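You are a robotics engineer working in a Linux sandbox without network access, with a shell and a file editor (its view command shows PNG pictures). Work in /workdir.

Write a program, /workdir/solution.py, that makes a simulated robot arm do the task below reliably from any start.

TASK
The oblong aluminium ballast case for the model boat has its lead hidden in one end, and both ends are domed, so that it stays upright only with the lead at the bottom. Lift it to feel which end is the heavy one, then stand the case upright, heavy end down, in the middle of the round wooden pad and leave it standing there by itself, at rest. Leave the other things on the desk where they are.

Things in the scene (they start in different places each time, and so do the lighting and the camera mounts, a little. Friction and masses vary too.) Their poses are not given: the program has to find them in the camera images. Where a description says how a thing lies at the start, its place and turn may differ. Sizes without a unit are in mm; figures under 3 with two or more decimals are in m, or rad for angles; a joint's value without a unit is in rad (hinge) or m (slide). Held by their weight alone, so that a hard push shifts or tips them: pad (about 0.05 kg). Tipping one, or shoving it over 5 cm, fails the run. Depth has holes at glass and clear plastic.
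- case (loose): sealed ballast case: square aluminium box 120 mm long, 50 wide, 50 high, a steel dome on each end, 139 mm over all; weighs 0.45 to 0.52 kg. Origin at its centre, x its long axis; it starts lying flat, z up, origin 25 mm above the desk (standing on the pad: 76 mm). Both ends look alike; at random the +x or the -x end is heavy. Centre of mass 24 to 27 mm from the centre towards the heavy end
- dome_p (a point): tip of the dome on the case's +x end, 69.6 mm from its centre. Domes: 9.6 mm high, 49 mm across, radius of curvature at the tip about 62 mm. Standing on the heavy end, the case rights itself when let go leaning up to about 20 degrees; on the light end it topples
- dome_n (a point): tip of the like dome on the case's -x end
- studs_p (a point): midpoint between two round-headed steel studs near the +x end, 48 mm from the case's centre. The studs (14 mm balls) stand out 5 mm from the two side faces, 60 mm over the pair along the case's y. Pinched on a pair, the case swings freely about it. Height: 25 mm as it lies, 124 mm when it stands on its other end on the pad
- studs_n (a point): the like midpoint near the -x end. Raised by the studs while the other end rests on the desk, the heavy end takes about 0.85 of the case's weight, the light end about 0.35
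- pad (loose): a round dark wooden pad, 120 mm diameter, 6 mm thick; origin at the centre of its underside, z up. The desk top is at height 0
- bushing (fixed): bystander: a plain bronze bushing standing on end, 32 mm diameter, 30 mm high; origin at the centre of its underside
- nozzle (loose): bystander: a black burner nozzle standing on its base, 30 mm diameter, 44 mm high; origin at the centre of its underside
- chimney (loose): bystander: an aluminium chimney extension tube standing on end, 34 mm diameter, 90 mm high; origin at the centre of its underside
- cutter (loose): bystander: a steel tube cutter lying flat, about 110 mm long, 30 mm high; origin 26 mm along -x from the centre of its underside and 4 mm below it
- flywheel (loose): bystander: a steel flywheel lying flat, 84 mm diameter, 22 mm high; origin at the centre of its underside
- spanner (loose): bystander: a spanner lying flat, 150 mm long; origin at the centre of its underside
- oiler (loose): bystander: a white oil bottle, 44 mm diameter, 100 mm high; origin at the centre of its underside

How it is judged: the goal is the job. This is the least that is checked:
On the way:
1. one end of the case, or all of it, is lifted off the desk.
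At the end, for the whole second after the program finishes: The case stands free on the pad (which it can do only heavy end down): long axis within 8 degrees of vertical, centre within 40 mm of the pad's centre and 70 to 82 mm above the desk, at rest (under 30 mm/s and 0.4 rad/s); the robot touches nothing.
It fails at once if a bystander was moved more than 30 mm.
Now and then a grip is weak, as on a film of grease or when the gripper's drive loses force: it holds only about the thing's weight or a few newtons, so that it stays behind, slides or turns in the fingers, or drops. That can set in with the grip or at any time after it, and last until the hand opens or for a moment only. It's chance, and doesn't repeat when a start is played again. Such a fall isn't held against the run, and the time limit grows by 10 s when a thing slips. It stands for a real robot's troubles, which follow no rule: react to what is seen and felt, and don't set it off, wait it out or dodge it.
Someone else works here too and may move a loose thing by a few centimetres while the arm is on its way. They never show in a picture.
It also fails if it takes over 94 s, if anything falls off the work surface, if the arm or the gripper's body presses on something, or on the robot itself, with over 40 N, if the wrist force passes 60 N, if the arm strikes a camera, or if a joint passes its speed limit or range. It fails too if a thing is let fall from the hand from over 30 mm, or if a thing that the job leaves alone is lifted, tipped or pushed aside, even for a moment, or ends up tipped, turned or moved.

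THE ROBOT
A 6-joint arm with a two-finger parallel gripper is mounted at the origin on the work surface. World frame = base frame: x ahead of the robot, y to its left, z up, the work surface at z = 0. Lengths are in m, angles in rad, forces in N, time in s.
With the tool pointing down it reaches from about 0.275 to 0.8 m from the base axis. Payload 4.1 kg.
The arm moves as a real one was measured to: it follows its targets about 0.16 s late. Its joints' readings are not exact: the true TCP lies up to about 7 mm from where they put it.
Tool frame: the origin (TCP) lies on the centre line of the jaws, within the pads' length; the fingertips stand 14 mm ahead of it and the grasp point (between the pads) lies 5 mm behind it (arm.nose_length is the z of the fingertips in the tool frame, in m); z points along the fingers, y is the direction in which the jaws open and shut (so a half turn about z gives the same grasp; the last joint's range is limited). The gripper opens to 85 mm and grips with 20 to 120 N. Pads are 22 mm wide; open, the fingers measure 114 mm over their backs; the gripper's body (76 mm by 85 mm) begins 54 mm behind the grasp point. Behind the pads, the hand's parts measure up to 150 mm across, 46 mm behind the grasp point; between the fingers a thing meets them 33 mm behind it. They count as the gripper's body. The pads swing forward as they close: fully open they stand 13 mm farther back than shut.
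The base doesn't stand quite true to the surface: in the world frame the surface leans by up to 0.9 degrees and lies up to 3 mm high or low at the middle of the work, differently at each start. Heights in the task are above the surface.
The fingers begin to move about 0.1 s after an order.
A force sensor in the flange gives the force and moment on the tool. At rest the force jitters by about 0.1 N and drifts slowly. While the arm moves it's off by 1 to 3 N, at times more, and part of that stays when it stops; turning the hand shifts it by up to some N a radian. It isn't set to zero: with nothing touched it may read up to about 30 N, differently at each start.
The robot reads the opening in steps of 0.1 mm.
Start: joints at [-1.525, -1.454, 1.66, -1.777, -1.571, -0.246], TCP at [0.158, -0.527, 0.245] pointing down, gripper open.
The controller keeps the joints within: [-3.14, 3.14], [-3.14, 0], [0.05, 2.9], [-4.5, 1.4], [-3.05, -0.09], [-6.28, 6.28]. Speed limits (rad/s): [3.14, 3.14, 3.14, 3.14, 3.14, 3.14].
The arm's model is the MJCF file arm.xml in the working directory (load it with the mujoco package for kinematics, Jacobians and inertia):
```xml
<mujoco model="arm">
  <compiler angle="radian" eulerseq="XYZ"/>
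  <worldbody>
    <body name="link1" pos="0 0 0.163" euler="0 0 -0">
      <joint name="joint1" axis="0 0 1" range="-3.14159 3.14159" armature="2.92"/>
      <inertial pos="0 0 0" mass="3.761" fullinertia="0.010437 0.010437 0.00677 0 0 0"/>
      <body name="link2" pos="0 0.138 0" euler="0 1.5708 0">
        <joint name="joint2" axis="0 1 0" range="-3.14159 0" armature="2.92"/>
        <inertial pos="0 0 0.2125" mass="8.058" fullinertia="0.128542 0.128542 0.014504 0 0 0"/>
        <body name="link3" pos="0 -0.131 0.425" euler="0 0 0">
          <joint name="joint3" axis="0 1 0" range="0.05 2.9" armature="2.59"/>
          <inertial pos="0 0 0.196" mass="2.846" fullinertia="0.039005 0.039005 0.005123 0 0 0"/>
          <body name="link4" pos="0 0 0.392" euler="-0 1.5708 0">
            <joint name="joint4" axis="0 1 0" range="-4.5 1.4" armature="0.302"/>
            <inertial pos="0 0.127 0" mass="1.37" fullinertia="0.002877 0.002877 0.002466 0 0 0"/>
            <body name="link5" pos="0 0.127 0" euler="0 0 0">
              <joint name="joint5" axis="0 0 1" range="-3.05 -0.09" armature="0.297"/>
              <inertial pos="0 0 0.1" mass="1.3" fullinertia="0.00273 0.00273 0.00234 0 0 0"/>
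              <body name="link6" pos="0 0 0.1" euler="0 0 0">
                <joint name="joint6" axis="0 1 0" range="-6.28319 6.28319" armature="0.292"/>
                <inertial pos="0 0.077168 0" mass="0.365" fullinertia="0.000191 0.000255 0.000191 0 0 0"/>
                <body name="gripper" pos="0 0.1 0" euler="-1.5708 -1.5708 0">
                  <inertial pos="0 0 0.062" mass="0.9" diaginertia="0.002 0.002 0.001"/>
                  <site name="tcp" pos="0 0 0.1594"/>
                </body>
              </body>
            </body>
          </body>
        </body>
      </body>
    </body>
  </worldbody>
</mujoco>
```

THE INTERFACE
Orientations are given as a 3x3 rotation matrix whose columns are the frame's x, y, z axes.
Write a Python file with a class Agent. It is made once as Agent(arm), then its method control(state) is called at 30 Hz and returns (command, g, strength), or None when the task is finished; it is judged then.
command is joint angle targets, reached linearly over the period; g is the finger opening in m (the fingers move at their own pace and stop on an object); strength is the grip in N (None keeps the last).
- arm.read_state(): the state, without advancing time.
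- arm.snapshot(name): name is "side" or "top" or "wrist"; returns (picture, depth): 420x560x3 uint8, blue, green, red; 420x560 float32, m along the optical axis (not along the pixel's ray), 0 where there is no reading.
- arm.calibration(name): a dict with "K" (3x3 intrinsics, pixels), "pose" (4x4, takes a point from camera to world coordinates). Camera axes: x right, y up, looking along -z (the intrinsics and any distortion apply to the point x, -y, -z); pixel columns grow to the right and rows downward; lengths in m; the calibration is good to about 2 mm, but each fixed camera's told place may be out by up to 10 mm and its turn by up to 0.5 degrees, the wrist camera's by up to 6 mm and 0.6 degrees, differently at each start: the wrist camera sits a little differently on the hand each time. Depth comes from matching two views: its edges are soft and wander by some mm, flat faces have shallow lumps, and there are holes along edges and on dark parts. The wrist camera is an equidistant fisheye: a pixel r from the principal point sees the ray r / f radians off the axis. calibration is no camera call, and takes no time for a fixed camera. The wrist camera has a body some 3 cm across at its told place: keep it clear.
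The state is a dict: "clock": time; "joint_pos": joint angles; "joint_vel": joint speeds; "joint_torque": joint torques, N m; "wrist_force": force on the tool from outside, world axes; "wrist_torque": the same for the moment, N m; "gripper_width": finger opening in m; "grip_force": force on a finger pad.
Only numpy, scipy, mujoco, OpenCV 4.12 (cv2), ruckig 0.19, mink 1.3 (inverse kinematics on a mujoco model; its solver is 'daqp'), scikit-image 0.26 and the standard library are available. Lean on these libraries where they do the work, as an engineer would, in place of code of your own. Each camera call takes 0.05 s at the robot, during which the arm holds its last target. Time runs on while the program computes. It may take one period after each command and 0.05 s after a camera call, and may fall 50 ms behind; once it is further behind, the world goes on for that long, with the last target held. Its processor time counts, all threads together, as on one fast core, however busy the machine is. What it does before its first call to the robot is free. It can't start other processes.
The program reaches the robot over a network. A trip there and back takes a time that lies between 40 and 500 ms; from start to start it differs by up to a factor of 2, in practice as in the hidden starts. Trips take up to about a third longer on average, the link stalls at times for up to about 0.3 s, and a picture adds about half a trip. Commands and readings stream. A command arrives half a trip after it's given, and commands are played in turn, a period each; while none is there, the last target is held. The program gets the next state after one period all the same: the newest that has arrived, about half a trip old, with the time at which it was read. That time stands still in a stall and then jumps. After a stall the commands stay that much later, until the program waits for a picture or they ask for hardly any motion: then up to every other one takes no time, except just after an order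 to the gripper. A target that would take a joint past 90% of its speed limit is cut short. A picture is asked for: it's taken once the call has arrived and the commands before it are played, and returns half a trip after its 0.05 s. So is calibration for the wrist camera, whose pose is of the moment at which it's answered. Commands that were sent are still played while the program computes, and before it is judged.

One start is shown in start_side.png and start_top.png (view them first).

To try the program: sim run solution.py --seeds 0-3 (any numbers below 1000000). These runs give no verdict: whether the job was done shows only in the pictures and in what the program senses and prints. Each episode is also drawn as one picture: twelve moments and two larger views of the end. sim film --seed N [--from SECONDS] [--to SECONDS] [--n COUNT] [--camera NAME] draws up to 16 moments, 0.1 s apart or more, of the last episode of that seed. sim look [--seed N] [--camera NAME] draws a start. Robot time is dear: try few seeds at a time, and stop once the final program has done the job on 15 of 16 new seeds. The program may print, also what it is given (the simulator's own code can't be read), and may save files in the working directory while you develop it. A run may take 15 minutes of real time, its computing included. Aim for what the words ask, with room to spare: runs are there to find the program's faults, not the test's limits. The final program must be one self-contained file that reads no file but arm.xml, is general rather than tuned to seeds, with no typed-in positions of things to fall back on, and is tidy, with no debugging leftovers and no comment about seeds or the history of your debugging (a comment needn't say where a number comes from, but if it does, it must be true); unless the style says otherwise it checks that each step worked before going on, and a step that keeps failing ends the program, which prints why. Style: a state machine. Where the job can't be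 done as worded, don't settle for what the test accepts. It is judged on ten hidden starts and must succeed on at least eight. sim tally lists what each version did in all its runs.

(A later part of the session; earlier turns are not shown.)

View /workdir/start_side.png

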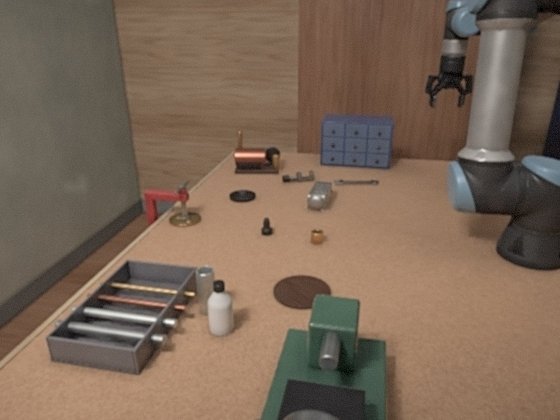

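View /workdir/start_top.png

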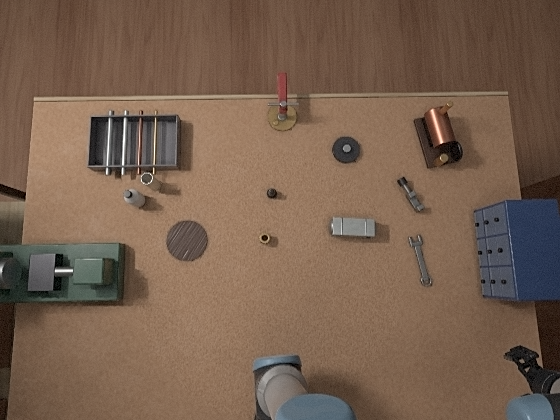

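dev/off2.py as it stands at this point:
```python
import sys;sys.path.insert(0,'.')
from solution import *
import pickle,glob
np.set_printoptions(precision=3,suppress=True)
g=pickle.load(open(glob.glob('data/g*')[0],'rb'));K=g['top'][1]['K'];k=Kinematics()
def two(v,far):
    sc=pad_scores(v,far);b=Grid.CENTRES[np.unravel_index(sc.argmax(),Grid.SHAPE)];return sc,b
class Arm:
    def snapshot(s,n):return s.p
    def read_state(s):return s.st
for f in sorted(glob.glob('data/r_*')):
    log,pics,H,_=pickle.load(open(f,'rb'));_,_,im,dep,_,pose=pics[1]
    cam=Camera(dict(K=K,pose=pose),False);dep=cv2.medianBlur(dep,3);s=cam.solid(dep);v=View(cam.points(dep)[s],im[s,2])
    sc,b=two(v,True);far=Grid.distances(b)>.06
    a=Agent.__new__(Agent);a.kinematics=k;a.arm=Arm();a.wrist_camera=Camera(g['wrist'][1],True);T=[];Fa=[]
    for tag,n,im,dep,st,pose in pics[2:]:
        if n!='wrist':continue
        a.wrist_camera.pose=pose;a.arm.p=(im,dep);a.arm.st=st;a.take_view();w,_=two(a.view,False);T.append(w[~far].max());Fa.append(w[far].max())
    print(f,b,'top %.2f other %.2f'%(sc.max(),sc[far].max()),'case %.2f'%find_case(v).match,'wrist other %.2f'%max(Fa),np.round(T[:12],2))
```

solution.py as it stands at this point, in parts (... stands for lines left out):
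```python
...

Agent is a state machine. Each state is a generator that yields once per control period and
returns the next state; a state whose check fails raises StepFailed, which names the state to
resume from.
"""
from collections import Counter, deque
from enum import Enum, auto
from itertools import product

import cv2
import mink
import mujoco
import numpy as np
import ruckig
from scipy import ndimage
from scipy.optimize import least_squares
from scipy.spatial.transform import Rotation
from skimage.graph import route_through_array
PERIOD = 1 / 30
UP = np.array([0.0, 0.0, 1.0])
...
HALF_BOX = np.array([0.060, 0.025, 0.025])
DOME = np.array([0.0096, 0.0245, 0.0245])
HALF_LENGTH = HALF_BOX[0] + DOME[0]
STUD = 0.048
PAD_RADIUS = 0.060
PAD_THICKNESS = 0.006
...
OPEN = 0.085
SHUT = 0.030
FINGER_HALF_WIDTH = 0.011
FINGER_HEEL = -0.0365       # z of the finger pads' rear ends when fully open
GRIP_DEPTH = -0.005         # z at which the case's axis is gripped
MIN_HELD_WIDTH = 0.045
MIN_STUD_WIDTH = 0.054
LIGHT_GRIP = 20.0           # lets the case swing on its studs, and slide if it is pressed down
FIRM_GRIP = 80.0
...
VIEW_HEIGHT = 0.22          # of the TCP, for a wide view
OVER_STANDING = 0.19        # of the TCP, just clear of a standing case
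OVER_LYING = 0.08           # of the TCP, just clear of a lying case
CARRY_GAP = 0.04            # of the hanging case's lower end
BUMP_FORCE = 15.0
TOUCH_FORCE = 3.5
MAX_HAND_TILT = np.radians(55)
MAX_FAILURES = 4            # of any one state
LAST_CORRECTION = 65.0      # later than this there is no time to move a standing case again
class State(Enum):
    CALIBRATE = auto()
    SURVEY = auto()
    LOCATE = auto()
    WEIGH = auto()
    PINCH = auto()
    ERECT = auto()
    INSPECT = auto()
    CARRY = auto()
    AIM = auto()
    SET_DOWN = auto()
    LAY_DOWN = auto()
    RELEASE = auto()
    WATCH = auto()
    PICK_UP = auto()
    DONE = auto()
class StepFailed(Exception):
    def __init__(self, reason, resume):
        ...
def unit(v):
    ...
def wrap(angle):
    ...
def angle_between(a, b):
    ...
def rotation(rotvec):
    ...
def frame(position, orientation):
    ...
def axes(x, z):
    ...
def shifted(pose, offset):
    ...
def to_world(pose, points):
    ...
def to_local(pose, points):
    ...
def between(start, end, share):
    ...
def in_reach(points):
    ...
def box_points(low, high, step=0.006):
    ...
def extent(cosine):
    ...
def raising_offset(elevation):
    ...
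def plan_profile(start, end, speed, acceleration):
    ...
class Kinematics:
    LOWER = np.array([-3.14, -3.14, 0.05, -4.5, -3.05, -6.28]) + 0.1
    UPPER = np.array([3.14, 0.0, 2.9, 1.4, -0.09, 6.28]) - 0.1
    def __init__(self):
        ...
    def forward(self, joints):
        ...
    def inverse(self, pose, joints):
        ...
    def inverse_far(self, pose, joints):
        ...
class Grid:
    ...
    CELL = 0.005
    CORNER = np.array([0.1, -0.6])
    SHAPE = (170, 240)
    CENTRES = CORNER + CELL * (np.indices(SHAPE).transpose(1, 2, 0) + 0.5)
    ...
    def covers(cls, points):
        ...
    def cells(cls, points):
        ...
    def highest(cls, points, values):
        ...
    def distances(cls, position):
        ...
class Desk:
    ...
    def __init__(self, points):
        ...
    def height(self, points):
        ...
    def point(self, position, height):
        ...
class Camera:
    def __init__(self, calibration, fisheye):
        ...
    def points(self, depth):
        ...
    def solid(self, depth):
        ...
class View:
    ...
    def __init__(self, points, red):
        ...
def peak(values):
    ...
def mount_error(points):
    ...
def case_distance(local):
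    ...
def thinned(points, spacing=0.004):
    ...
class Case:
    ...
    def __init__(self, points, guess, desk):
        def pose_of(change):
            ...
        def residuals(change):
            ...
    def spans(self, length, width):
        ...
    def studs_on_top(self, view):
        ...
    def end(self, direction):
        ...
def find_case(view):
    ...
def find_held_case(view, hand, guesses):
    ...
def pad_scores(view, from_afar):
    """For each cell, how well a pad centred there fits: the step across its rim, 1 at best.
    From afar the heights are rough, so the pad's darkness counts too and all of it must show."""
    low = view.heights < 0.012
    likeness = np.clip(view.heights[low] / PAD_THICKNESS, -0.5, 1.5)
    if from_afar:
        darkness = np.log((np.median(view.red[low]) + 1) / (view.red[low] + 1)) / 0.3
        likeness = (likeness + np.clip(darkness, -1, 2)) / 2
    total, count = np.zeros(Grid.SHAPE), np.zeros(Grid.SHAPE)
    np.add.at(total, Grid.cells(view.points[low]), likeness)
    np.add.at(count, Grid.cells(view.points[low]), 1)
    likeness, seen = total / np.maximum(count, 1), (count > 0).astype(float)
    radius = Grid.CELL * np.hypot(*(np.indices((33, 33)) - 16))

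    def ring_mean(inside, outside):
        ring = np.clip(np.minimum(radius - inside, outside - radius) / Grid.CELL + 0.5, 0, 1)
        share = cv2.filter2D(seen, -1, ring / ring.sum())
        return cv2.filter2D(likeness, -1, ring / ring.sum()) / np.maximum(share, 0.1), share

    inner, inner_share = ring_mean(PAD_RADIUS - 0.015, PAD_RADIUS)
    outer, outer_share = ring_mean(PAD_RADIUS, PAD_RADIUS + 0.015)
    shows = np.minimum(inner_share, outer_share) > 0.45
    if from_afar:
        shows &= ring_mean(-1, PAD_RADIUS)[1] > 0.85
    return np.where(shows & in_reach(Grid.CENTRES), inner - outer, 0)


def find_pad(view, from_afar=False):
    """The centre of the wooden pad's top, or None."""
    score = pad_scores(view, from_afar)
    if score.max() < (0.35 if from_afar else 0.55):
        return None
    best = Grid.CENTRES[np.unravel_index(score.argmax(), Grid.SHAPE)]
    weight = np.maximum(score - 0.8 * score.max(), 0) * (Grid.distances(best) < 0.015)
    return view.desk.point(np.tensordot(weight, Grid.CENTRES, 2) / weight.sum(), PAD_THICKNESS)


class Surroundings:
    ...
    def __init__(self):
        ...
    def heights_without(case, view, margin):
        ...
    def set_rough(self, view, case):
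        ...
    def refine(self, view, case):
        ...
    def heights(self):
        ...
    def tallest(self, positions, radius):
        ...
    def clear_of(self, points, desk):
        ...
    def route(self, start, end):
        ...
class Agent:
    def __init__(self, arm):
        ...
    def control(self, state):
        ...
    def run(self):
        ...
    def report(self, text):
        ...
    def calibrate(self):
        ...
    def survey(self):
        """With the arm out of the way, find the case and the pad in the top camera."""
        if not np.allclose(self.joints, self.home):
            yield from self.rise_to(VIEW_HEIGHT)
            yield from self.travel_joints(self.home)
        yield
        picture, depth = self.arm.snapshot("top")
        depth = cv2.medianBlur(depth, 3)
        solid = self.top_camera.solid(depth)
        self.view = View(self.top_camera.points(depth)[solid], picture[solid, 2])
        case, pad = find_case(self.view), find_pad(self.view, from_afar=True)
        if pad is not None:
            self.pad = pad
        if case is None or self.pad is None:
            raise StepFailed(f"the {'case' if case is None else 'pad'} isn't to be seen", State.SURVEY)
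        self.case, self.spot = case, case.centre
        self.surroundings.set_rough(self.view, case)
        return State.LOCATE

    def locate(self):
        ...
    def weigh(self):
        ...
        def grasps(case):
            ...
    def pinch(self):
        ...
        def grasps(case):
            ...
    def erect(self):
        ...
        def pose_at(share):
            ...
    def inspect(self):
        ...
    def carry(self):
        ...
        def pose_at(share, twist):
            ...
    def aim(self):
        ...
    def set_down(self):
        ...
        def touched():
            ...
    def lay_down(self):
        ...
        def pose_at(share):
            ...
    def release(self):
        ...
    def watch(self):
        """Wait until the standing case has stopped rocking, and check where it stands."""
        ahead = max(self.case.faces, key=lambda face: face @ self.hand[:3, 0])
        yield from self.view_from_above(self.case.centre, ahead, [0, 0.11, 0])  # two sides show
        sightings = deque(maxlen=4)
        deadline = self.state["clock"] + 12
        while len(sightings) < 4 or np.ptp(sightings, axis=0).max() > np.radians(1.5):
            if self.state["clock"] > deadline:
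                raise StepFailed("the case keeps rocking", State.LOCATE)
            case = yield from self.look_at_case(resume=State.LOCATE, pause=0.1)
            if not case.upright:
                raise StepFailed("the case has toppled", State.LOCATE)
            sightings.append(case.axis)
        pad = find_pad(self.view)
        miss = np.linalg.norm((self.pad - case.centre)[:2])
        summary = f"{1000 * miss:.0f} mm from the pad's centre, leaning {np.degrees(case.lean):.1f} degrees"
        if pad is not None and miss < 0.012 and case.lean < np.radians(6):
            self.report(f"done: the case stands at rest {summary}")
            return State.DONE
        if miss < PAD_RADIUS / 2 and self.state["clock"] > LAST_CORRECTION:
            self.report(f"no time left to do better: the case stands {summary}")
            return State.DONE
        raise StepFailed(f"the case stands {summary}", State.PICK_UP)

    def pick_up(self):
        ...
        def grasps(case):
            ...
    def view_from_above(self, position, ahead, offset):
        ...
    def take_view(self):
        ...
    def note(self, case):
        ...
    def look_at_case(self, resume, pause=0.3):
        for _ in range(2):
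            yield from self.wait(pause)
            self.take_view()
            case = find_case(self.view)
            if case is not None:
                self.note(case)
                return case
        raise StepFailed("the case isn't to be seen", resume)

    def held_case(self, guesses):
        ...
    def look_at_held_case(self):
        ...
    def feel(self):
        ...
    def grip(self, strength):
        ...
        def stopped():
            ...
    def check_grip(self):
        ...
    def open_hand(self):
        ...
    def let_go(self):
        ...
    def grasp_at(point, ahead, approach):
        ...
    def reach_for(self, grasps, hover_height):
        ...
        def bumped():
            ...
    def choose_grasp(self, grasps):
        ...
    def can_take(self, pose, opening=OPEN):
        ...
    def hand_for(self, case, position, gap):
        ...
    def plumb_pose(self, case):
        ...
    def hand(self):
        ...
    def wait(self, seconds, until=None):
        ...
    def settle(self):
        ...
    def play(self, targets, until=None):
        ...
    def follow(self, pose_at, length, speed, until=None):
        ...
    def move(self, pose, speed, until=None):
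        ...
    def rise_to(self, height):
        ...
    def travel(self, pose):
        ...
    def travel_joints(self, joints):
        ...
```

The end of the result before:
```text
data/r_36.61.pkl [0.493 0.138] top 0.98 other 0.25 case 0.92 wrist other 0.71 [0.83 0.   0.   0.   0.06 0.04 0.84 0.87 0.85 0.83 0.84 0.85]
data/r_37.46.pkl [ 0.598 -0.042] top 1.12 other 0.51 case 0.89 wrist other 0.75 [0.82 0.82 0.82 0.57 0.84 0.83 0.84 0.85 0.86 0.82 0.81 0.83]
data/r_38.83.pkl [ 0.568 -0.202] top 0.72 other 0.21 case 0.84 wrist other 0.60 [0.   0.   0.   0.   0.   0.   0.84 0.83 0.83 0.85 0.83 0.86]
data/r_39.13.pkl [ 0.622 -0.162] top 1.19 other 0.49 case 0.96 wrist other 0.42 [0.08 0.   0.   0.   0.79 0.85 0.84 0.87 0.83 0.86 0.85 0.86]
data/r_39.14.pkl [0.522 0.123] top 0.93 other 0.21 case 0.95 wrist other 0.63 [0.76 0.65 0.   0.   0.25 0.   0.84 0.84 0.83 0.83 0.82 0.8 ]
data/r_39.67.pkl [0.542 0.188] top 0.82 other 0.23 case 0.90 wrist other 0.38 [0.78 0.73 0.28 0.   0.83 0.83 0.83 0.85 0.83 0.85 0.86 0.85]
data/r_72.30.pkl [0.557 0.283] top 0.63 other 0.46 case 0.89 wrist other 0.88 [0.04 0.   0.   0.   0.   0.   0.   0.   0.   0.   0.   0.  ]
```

```bash
cd /workdir; cat > dev/off3.py <<'E'
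exec(open('dev/off2.py').read().split('for f in')[0])
out=[]
for f in sorted(glob.glob('data/r_*')):
    log,pics,H,_=pickle.load(open(f,'rb'));_,_,im,dep,_,pose=pics[1]
    cam=Camera(dict(K=K,pose=pose),False);dep=cv2.medianBlur(dep,3);s=cam.solid(dep);v=View(cam.points(dep)[s],im[s,2])
    sc,b=two(v,True);far=Grid.distances(b)>.06
    a=Agent.__new__(Agent);a.kinematics=k;a.arm=Arm();a.wrist_camera=Camera(g['wrist'][1],True);best=(0,)
    for tag,n,im,dep,st,pose in pics[2:]:
        if n!='wrist':continue
        a.wrist_camera.pose=pose;a.arm.p=(im,dep);a.arm.st=st;a.take_view();w,_=two(a.view,False);w=w*far
        if w.max()>best[0]:best=(w.max(),w,a.view)
    v=best[2];h=cv2.applyColorMap(np.clip((np.nan_to_num(Grid.highest(v.points,v.heights),nan=-1)+.005)/.025*255,0,255).astype('u1'),cv2.COLORMAP_JET)
    i,j=np.unravel_index(best[1].argmax(),Grid.SHAPE);cv2.circle(h,(int(j),int(i)),12,(255,255,255));out.append(cv2.resize(h[::-1,::-1],None,fx=2.5,fy=2.5,interpolation=0))
cv2.imwrite('m.png',np.vstack([np.hstack(out[:3]),np.hstack(out[4:7])]))
E
python dev/off3.py
```

View /workdir/m.png

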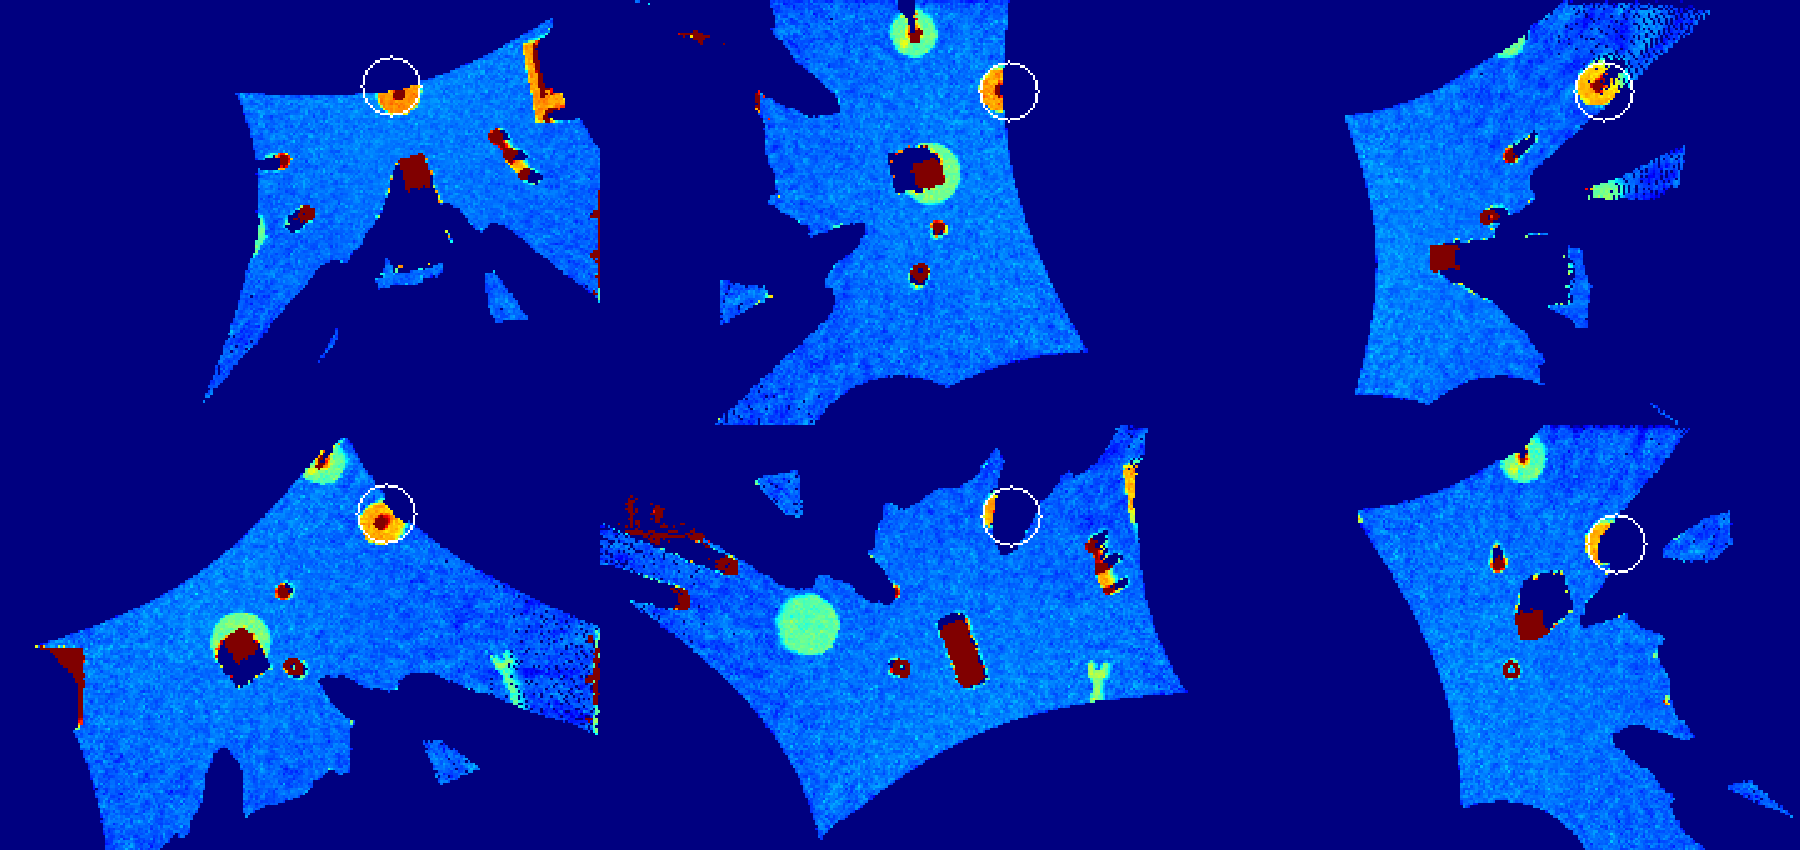

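```bash
cd /workdir; python - <<'E'
s=open('solution.py').read()
def rep(a,b):
    global s
    assert s.count(a)==1,(s.count(a),a)
    s=s.replace(a,b)
rep("""    low = view.heights < 0.012
    likeness = np.clip(view.heights[low] / PAD_THICKNESS, -0.5, 1.5)
""","""    low = view.heights < 0.016
    likeness = np.maximum(1 - np.abs(view.heights[low] / PAD_THICKNESS - 1), -0.5)
""")
rep("np.clip(darkness, -1, 2)) / 2","np.clip(darkness, -1, 1) * (view.heights[low] < 0.0105)) / 2")
open('solution.py','w').write(s)
E
python dev/off2.py
```

```text
data/r_36.61.pkl [0.493 0.138] top 0.69 other 0.40 case 0.92 wrist other 0.22 [0.75 0.   0.   0.   0.05 0.05 0.77 0.78 0.78 0.73 0.73 0.73]
data/r_37.46.pkl [ 0.598 -0.042] top 0.79 other 0.29 case 0.89 wrist other 0.19 [0.74 0.74 0.75 0.52 0.74 0.75 0.75 0.77 0.77 0.73 0.72 0.71]
data/r_38.83.pkl [ 0.568 -0.202] top 0.64 other 0.24 case 0.84 wrist other 0.19 [0.   0.   0.   0.   0.   0.   0.76 0.76 0.77 0.74 0.75 0.74]
data/r_39.13.pkl [ 0.622 -0.162] top 0.63 other 0.30 case 0.96 wrist other 0.23 [0.08 0.   0.   0.   0.71 0.75 0.76 0.78 0.75 0.77 0.74 0.76]
data/r_39.14.pkl [0.522 0.128] top 0.63 other 0.30 case 0.95 wrist other 0.25 [0.71 0.64 0.   0.   0.23 0.   0.76 0.75 0.75 0.72 0.71 0.7 ]
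data/r_39.67.pkl [0.542 0.188] top 0.61 other 0.20 case 0.90 wrist other 0.23 [0.71 0.68 0.26 0.   0.75 0.76 0.75 0.77 0.74 0.75 0.74 0.76]
data/r_72.30.pkl [0.557 0.283] top 0.61 other 0.31 case 0.89 wrist other 0.22 [0.04 0.   0.   0.   0.   0.   0.   0.   0.   0.   0.   0.  ]
```

```bash
cd /workdir; python - <<'E'
s=open('solution.py').read()
def rep(a,b):
    global s
    assert s.count(a)==1,(s.count(a),a)
    s=s.replace(a,b)
rep("(0.35 if from_afar else 0.55)","(0.35 if from_afar else 0.5)")
rep("outer_share) > 0.45","outer_share) > 0.33")
rep("""        case, pad = find_case(self.view), find_pad(self.view, from_afar=True)
        if pad is not None:
            self.pad = pad
""","""        case = find_case(self.view)
        if self.pad is None:
            self.pad = find_pad(self.view, from_afar=True)
""")
rep("""        deadline = self.state["clock"] + 12
""","""        pauses = cycle((0.03, 0.23, 0.1))  # uneven, so as not to keep step with the rocking
        deadline = self.state["clock"] + 12
""")
rep("pause=0.1)","pause=next(pauses))")
rep("import product","import cycle, product")
rep("""[0, 0.11, 0])  # two sides show
""","""[0, 0.11, 0])  # two sides show
        yield from self.wait(0.25)
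""")
open('solution.py','w').write(s)
E
python dev/off2.py; mkdir -p old; mv data/r_* old/
mk(){ (cat solution.py dev/hooks.py dev/inject.py; echo "TAG,DELAY,N,W=$2") > dev/$1.py; }
mk a "'carry',2.0,4,.066"; mk b "'erect',1.3,2,.064"
sim run dev/a.py --seeds 4,7; sim run dev/b.py --seeds 8
```

```text
data/r_36.61.pkl [0.493 0.138] top 0.69 other 0.40 case 0.92 wrist other 0.23 [0.75 0.   0.   0.   0.15 0.13 0.77 0.78 0.78 0.73 0.73 0.73]
data/r_37.46.pkl [ 0.598 -0.042] top 0.79 other 0.29 case 0.89 wrist other 0.19 [0.74 0.74 0.75 0.76 0.74 0.75 0.75 0.77 0.77 0.73 0.72 0.71]
data/r_38.83.pkl [ 0.568 -0.202] top 0.64 other 0.24 case 0.84 wrist other 0.30 [0.   0.   0.   0.   0.   0.   0.76 0.76 0.77 0.74 0.75 0.74]
data/r_39.13.pkl [ 0.622 -0.162] top 0.63 other 0.30 case 0.96 wrist other 0.23 [0.26 0.   0.   0.   0.71 0.75 0.76 0.78 0.75 0.77 0.74 0.76]
data/r_39.14.pkl [0.522 0.128] top 0.63 other 0.30 case 0.95 wrist other 0.29 [0.71 0.64 0.45 0.   0.75 0.2  0.76 0.75 0.75 0.72 0.71 0.7 ]
data/r_39.67.pkl [0.542 0.188] top 0.61 other 0.20 case 0.90 wrist other 0.40 [0.71 0.68 0.56 0.   0.75 0.76 0.75 0.77 0.74 0.75 0.74 0.76]
data/r_72.30.pkl [0.557 0.283] top 0.61 other 0.31 case 0.89 wrist other 0.22 [0.04 0.   0.   0.   0.   0.   0.   0.   0.   0.   0.   0.  ]
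seed 4: ran (53.76 s, 1.76 s of it while the program computed)
  peaks (forces smoothed over 0.04 s; joint_speed as a share of its limit): {'wrist_N': 7.29, 'joint_speed': 0.69}
  printed:
       2.9 locate c [ 0.558  -0.0746  0.0288] lean 89.9 gap -0.0004 m 1.00 pad [0.5559 0.2811 0.0048] stud  w 0.0850
       4.5 weigh c [ 0.5576 -0.0742  0.0288] lean 90.0 gap -0.0002 m 1.00 pad [0.5559 0.2811 0.0048] stud  w 0.0850
     10.6 s  weighed 5.4 N, centre of mass 22 mm off the middle
       14.0 pinch c [ 0.5564 -0.0755  0.0286] lean 89.9 gap -0.0003 m 1.00 pad [0.5559 0.2811 0.0048] stud  w 0.0850
       20.2 inspect c [ 0.5523 -0.0626  0.1072] lean 5.3 gap 0.0334 m 1.00 pad [0.5559 0.2811 0.0048] stud [ 0.0003 -0.0004  0.0018] w 0.0574
       INJECT 22.1083
     22.5 s  CARRY failed: the studs slipped off the fingers
     23.0 s  INSPECT failed: the case slipped out of the fingers
       28.4 locate c [0.563  0.0418 0.0726] lean 1.9 gap -0.0008 m 0.99 pad [0.5559 0.2811 0.0048] stud  w 0.0850
       29.9 watch c [0.5632 0.0415 0.072 ] lean 1.8 gap -0.0008 m 1.00 pad [0.5625 0.2754 0.0071] stud  w 0.0850
       30.4 watch c [0.5632 0.0409 0.072 ] lean 2.4 gap -0.0008 m 0.98 pad [0.5624 0.2753 0.0071] stud  w 0.0850
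       30.6 watch c [0.5632 0.0412 0.072 ] lean 2.2 gap -0.0008 m 0.99 pad [0.5625 0.2754 0.0071] stud  w 0.0850
       30.9 watch c [0.563  0.0411 0.072 ] lean 2.6 gap -0.0007 m 0.99 pad [0.5624 0.2751 0.0071] stud  w 0.0850
     30.9 s  WATCH failed: the case stands 234 mm from the pad's centre, leaning 2.6 degrees
       32.4 pick_up c [0.5636 0.042  0.0726] lean 2.5 gap -0.0007 m 1.00 pad [0.5624 0.2751 0.0071] stud  w 0.0850
       37.5 inspect c [0.5632 0.0427 0.1123] lean 1.6 gap 0.0388 m 1.00 pad [0.5624 0.2751 0.0071] stud [ 0.0001 -0.0004 -0.004 ] w 0.0578
       41.2 aim c [0.5619 0.2736 0.1112] lean 1.4 gap 0.0381 m 1.00 pad [0.5623 0.2742 0.0095] stud [-0.0001 -0.0006 -0.0038] w 0.0578
       42.7 aim c [0.5623 0.2738 0.0912] lean 0.5 gap 0.0181 m 0.99 pad [0.5619 0.2747 0.0095] stud [-0.     -0.0005 -0.0039] w 0.0578
       49.5 watch c [0.5626 0.2755 0.078 ] lean 4.5 gap 0.0055 m 0.99 pad [0.5623 0.2741 0.009 ] stud  w 0.0850
       49.9 watch c [0.5601 0.2752 0.078 ] lean 4.4 gap 0.0054 m 0.99 pad [0.5625 0.2744 0.009 ] stud  w 0.0850
       50.3 watch c [0.5596 0.2756 0.0779] lean 3.9 gap 0.0054 m 0.99 pad [0.5624 0.2742 0.009 ] stud  w 0.0850
       50.5 watch c [0.5611 0.2759 0.078 ] lean 3.8 gap 0.0055 m 0.99 pad [0.5624 0.2744 0.009 ] stud  w 0.0850
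       51.0 watch c [0.5621 0.2759 0.078 ] lean 3.8 gap 0.0054 m 1.00 pad [0.5627 0.2744 0.009 ] stud  w 0.0850
       51.3 watch c [0.5604 0.2755 0.078 ] lean 4.0 gap 0.0054 m 0.99 pad [0.5623 0.2744 0.009 ] stud  w 0.0850
       51.5 watch c [0.5602 0.2753 0.078 ] lean 4.0 gap 0.0054 m 0.99 pad [0.5623 0.2741 0.009 ] stud  w 0.0850
       52.0 watch c [0.562  0.2758 0.0779] lean 4.1 gap 0.0054 m 0.99 pad [0.5626 0.2745 0.009 ] stud  w 0.0850
       52.3 watch c [0.562  0.2757 0.078 ] lean 3.9 gap 0.0055 m 1.00 pad [0.5626 0.2743 0.009 ] stud  w 0.0850
     52.3 s  done: the case stands at rest 2 mm from the pad's centre, leaning 3.9 degrees
    calibrate@0.0 survey@0.1 locate@0.2 weigh@2.9 pinch@10.6 erect@16.9 inspect@19.8 carry@20.2 inspect@22.5 release@23.0 locate@24.4 watch@28.4 pick_up@30.9 inspect@36.9 carry@37.5 aim@40.8 set_down@42.7 watch@48.0
    mount [ 0.0001 -0.0009  0.0034]
seed 7: ran (51.59 s, 1.04 s of it while the program computed)
  peaks (forces smoothed over 0.04 s; joint_speed as a share of its limit): {'wrist_N': 5.06, 'joint_speed': 0.35}
  printed:
       3.5 locate c [0.4478 0.2985 0.028 ] lean 90.0 gap 0.0000 m 1.00 pad [ 0.6751 -0.1211  0.0096] stud  w 0.0850
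       5.2 weigh c [0.4482 0.2978 0.0291] lean 89.9 gap 0.0001 m 1.00 pad [ 0.6751 -0.1211  0.0096] stud  w 0.0850
     11.3 s  weighed 5.7 N, centre of mass 23 mm off the middle
     11.3 s  PINCH failed: no room for the hand at the case
       14.1 locate c [0.4474 0.299  0.0285] lean 90.0 gap 0.0001 m 1.00 pad [ 0.6751 -0.1211  0.0096] stud  w 0.0850
       15.8 weigh c [0.4477 0.2978 0.029 ] lean 89.9 gap 0.0001 m 1.00 pad [ 0.6751 -0.1211  0.0096] stud  w 0.0850
     21.3 s  WEIGH failed: the case didn't come clear of the desk (2.3 N)
       23.0 weigh c [0.4477 0.2981 0.0291] lean 89.9 gap 0.0001 m 1.00 pad [ 0.6751 -0.1211  0.0096] stud  w 0.0850
     29.1 s  weighed 5.8 N, centre of mass 17 mm off the middle
     29.1 s  PINCH failed: no room for the hand at the case
       31.9 locate c [0.4469 0.2989 0.0281] lean 89.9 gap -0.0001 m 1.00 pad [ 0.6751 -0.1211  0.0096] stud  w 0.0850
       33.6 weigh c [0.4471 0.298  0.0291] lean 89.9 gap 0.0001 m 1.00 pad [ 0.6751 -0.1211  0.0096] stud  w 0.0850
     39.6 s  weighed 5.3 N, centre of mass 22 mm off the middle
     39.6 s  PINCH failed: no room for the hand at the case
       42.4 locate c [0.4463 0.2989 0.028 ] lean 89.9 gap -0.0001 m 1.00 pad [ 0.6751 -0.1211  0.0096] stud  w 0.0850
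       44.1 weigh c [0.4465 0.298  0.0287] lean 89.9 gap -0.0000 m 1.00 pad [ 0.6751 -0.1211  0.0096] stud  w 0.0850
     50.2 s  weighed 5.5 N, centre of mass 26 mm off the middle
     50.2 s  PINCH failed: no room for the hand at the case
     50.2 s  giving up: PINCH failed 4 times
    calibrate@0.1 survey@0.1 locate@0.3 weigh@3.5 pinch@11.3 locate@11.3 weigh@14.1 weigh@21.3 pinch@29.1 locate@29.1 weigh@31.9 pinch@39.6 locate@39.6 weigh@42.4 pinch@50.2
    mount [-0.0015 -0.0031 -0.0018]
seed 4 drawn, picture: /workdir/pics/film_16_4.png
seed 7 drawn, picture: /workdir/pics/film_16_7.png
2 run
seed 8: ran (67.26 s, 1.65 s of it while the program computed)
  peaks (forces smoothed over 0.04 s; joint_speed as a share of its limit): {'wrist_N': 8.71, 'joint_speed': 0.66}; upsets: ['pad was moved 16 mm at 51.8 s']
  printed:
       2.6 locate c [ 0.4417 -0.1925  0.0255] lean 90.0 gap 0.0000 m 1.00 pad [0.5576 0.144  0.0097] stud  w 0.0850
       4.3 weigh c [ 0.4433 -0.1935  0.0259] lean 89.7 gap -0.0000 m 1.00 pad [0.5576 0.144  0.0097] stud  w 0.0850
     10.3 s  weighed 4.8 N, centre of mass 22 mm off the middle
     10.3 s  PINCH failed: no room for the hand at the case
       13.0 locate c [ 0.4425 -0.1921  0.0259] lean 90.0 gap 0.0001 m 1.00 pad [0.5576 0.144  0.0097] stud  w 0.0850
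       14.6 weigh c [ 0.4433 -0.1931  0.026 ] lean 89.7 gap -0.0000 m 1.00 pad [0.5576 0.144  0.0097] stud  w 0.0850
     20.8 s  weighed 5.0 N, centre of mass 22 mm off the middle
       22.8 pinch c [ 0.4431 -0.1923  0.0262] lean 89.7 gap 0.0001 m 1.00 pad [0.5576 0.144  0.0097] stud  w 0.0850
       INJECT 26.9917
     27.5 s  ERECT failed: the studs slipped off the fingers
     28.0 s  INSPECT failed: the case slipped out of the fingers
       30.9 locate c [ 0.4586 -0.1718  0.0254] lean 89.9 gap -0.0001 m 1.00 pad [0.5576 0.144  0.0097] stud  w 0.0850
       32.6 weigh c [ 0.4595 -0.1725  0.0258] lean 89.8 gap -0.0000 m 1.00 pad [0.5576 0.144  0.0097] stud  w 0.0850
     38.6 s  weighed 5.2 N, centre of mass 20 mm off the middle
       40.6 pinch c [ 0.4596 -0.1717  0.0261] lean 89.8 gap 0.0001 m 1.00 pad [0.5576 0.144  0.0097] stud  w 0.0850
       46.9 inspect c [ 0.4472 -0.1855  0.1088] lean 10.6 gap 0.0387 m 1.00 pad [0.5576 0.144  0.0097] stud [ 0.0003  0.0001 -0.0028] w 0.0577
       53.4 aim c [0.5519 0.1365 0.1094] lean 10.7 gap 0.0401 m 1.00 pad [0.5666 0.1593 0.0059] stud [ 0.0004  0.0004 -0.0027] w 0.0577
       55.2 aim c [0.563  0.1574 0.0876] lean 4.9 gap 0.0183 m 0.98 pad [0.5662 0.1597 0.0057] stud [ 0.0006 -0.0003 -0.0027] w 0.0577
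       56.7 aim c [0.566  0.1578 0.0873] lean 2.7 gap 0.0181 m 0.99 pad [0.5663 0.1598 0.0056] stud [ 0.0006  0.0002 -0.0027] w 0.0577
       58.0 aim c [0.5659 0.1592 0.0873] lean 0.9 gap 0.0181 m 0.99 pad [0.5659 0.1598 0.0056] stud [ 0.0006  0.0003 -0.0027] w 0.0577
       64.8 watch c [0.5694 0.1625 0.0758] lean 3.9 gap 0.0060 m 1.00 pad [0.5654 0.1605 0.0063] stud  w 0.0850
       65.3 watch c [0.5691 0.1624 0.0758] lean 3.6 gap 0.0059 m 1.00 pad [0.5654 0.1608 0.0063] stud  w 0.0850
       65.6 watch c [0.5691 0.1625 0.0758] lean 4.0 gap 0.0060 m 1.00 pad [0.5653 0.1609 0.0062] stud  w 0.0850
       65.8 watch c [0.5694 0.1625 0.0758] lean 3.8 gap 0.0060 m 1.00 pad [0.5654 0.1607 0.0063] stud  w 0.0850
     65.8 s  done: the case stands at rest 4 mm from the pad's centre, leaning 3.8 degrees
    calibrate@0.0 survey@0.1 locate@0.2 weigh@2.6 pinch@10.3 locate@10.3 weigh@13.0 pinch@20.8 erect@25.7 inspect@27.5 release@28.0 locate@29.9 weigh@30.9 pinch@38.6 erect@43.5 inspect@46.4 carry@46.9 aim@53.0 set_down@58.0 watch@63.2
    mount [-0.0027 -0.0034 -0.002 ]
seed 8 drawn, picture: /workdir/pics/film_17_8.png
1 run
```

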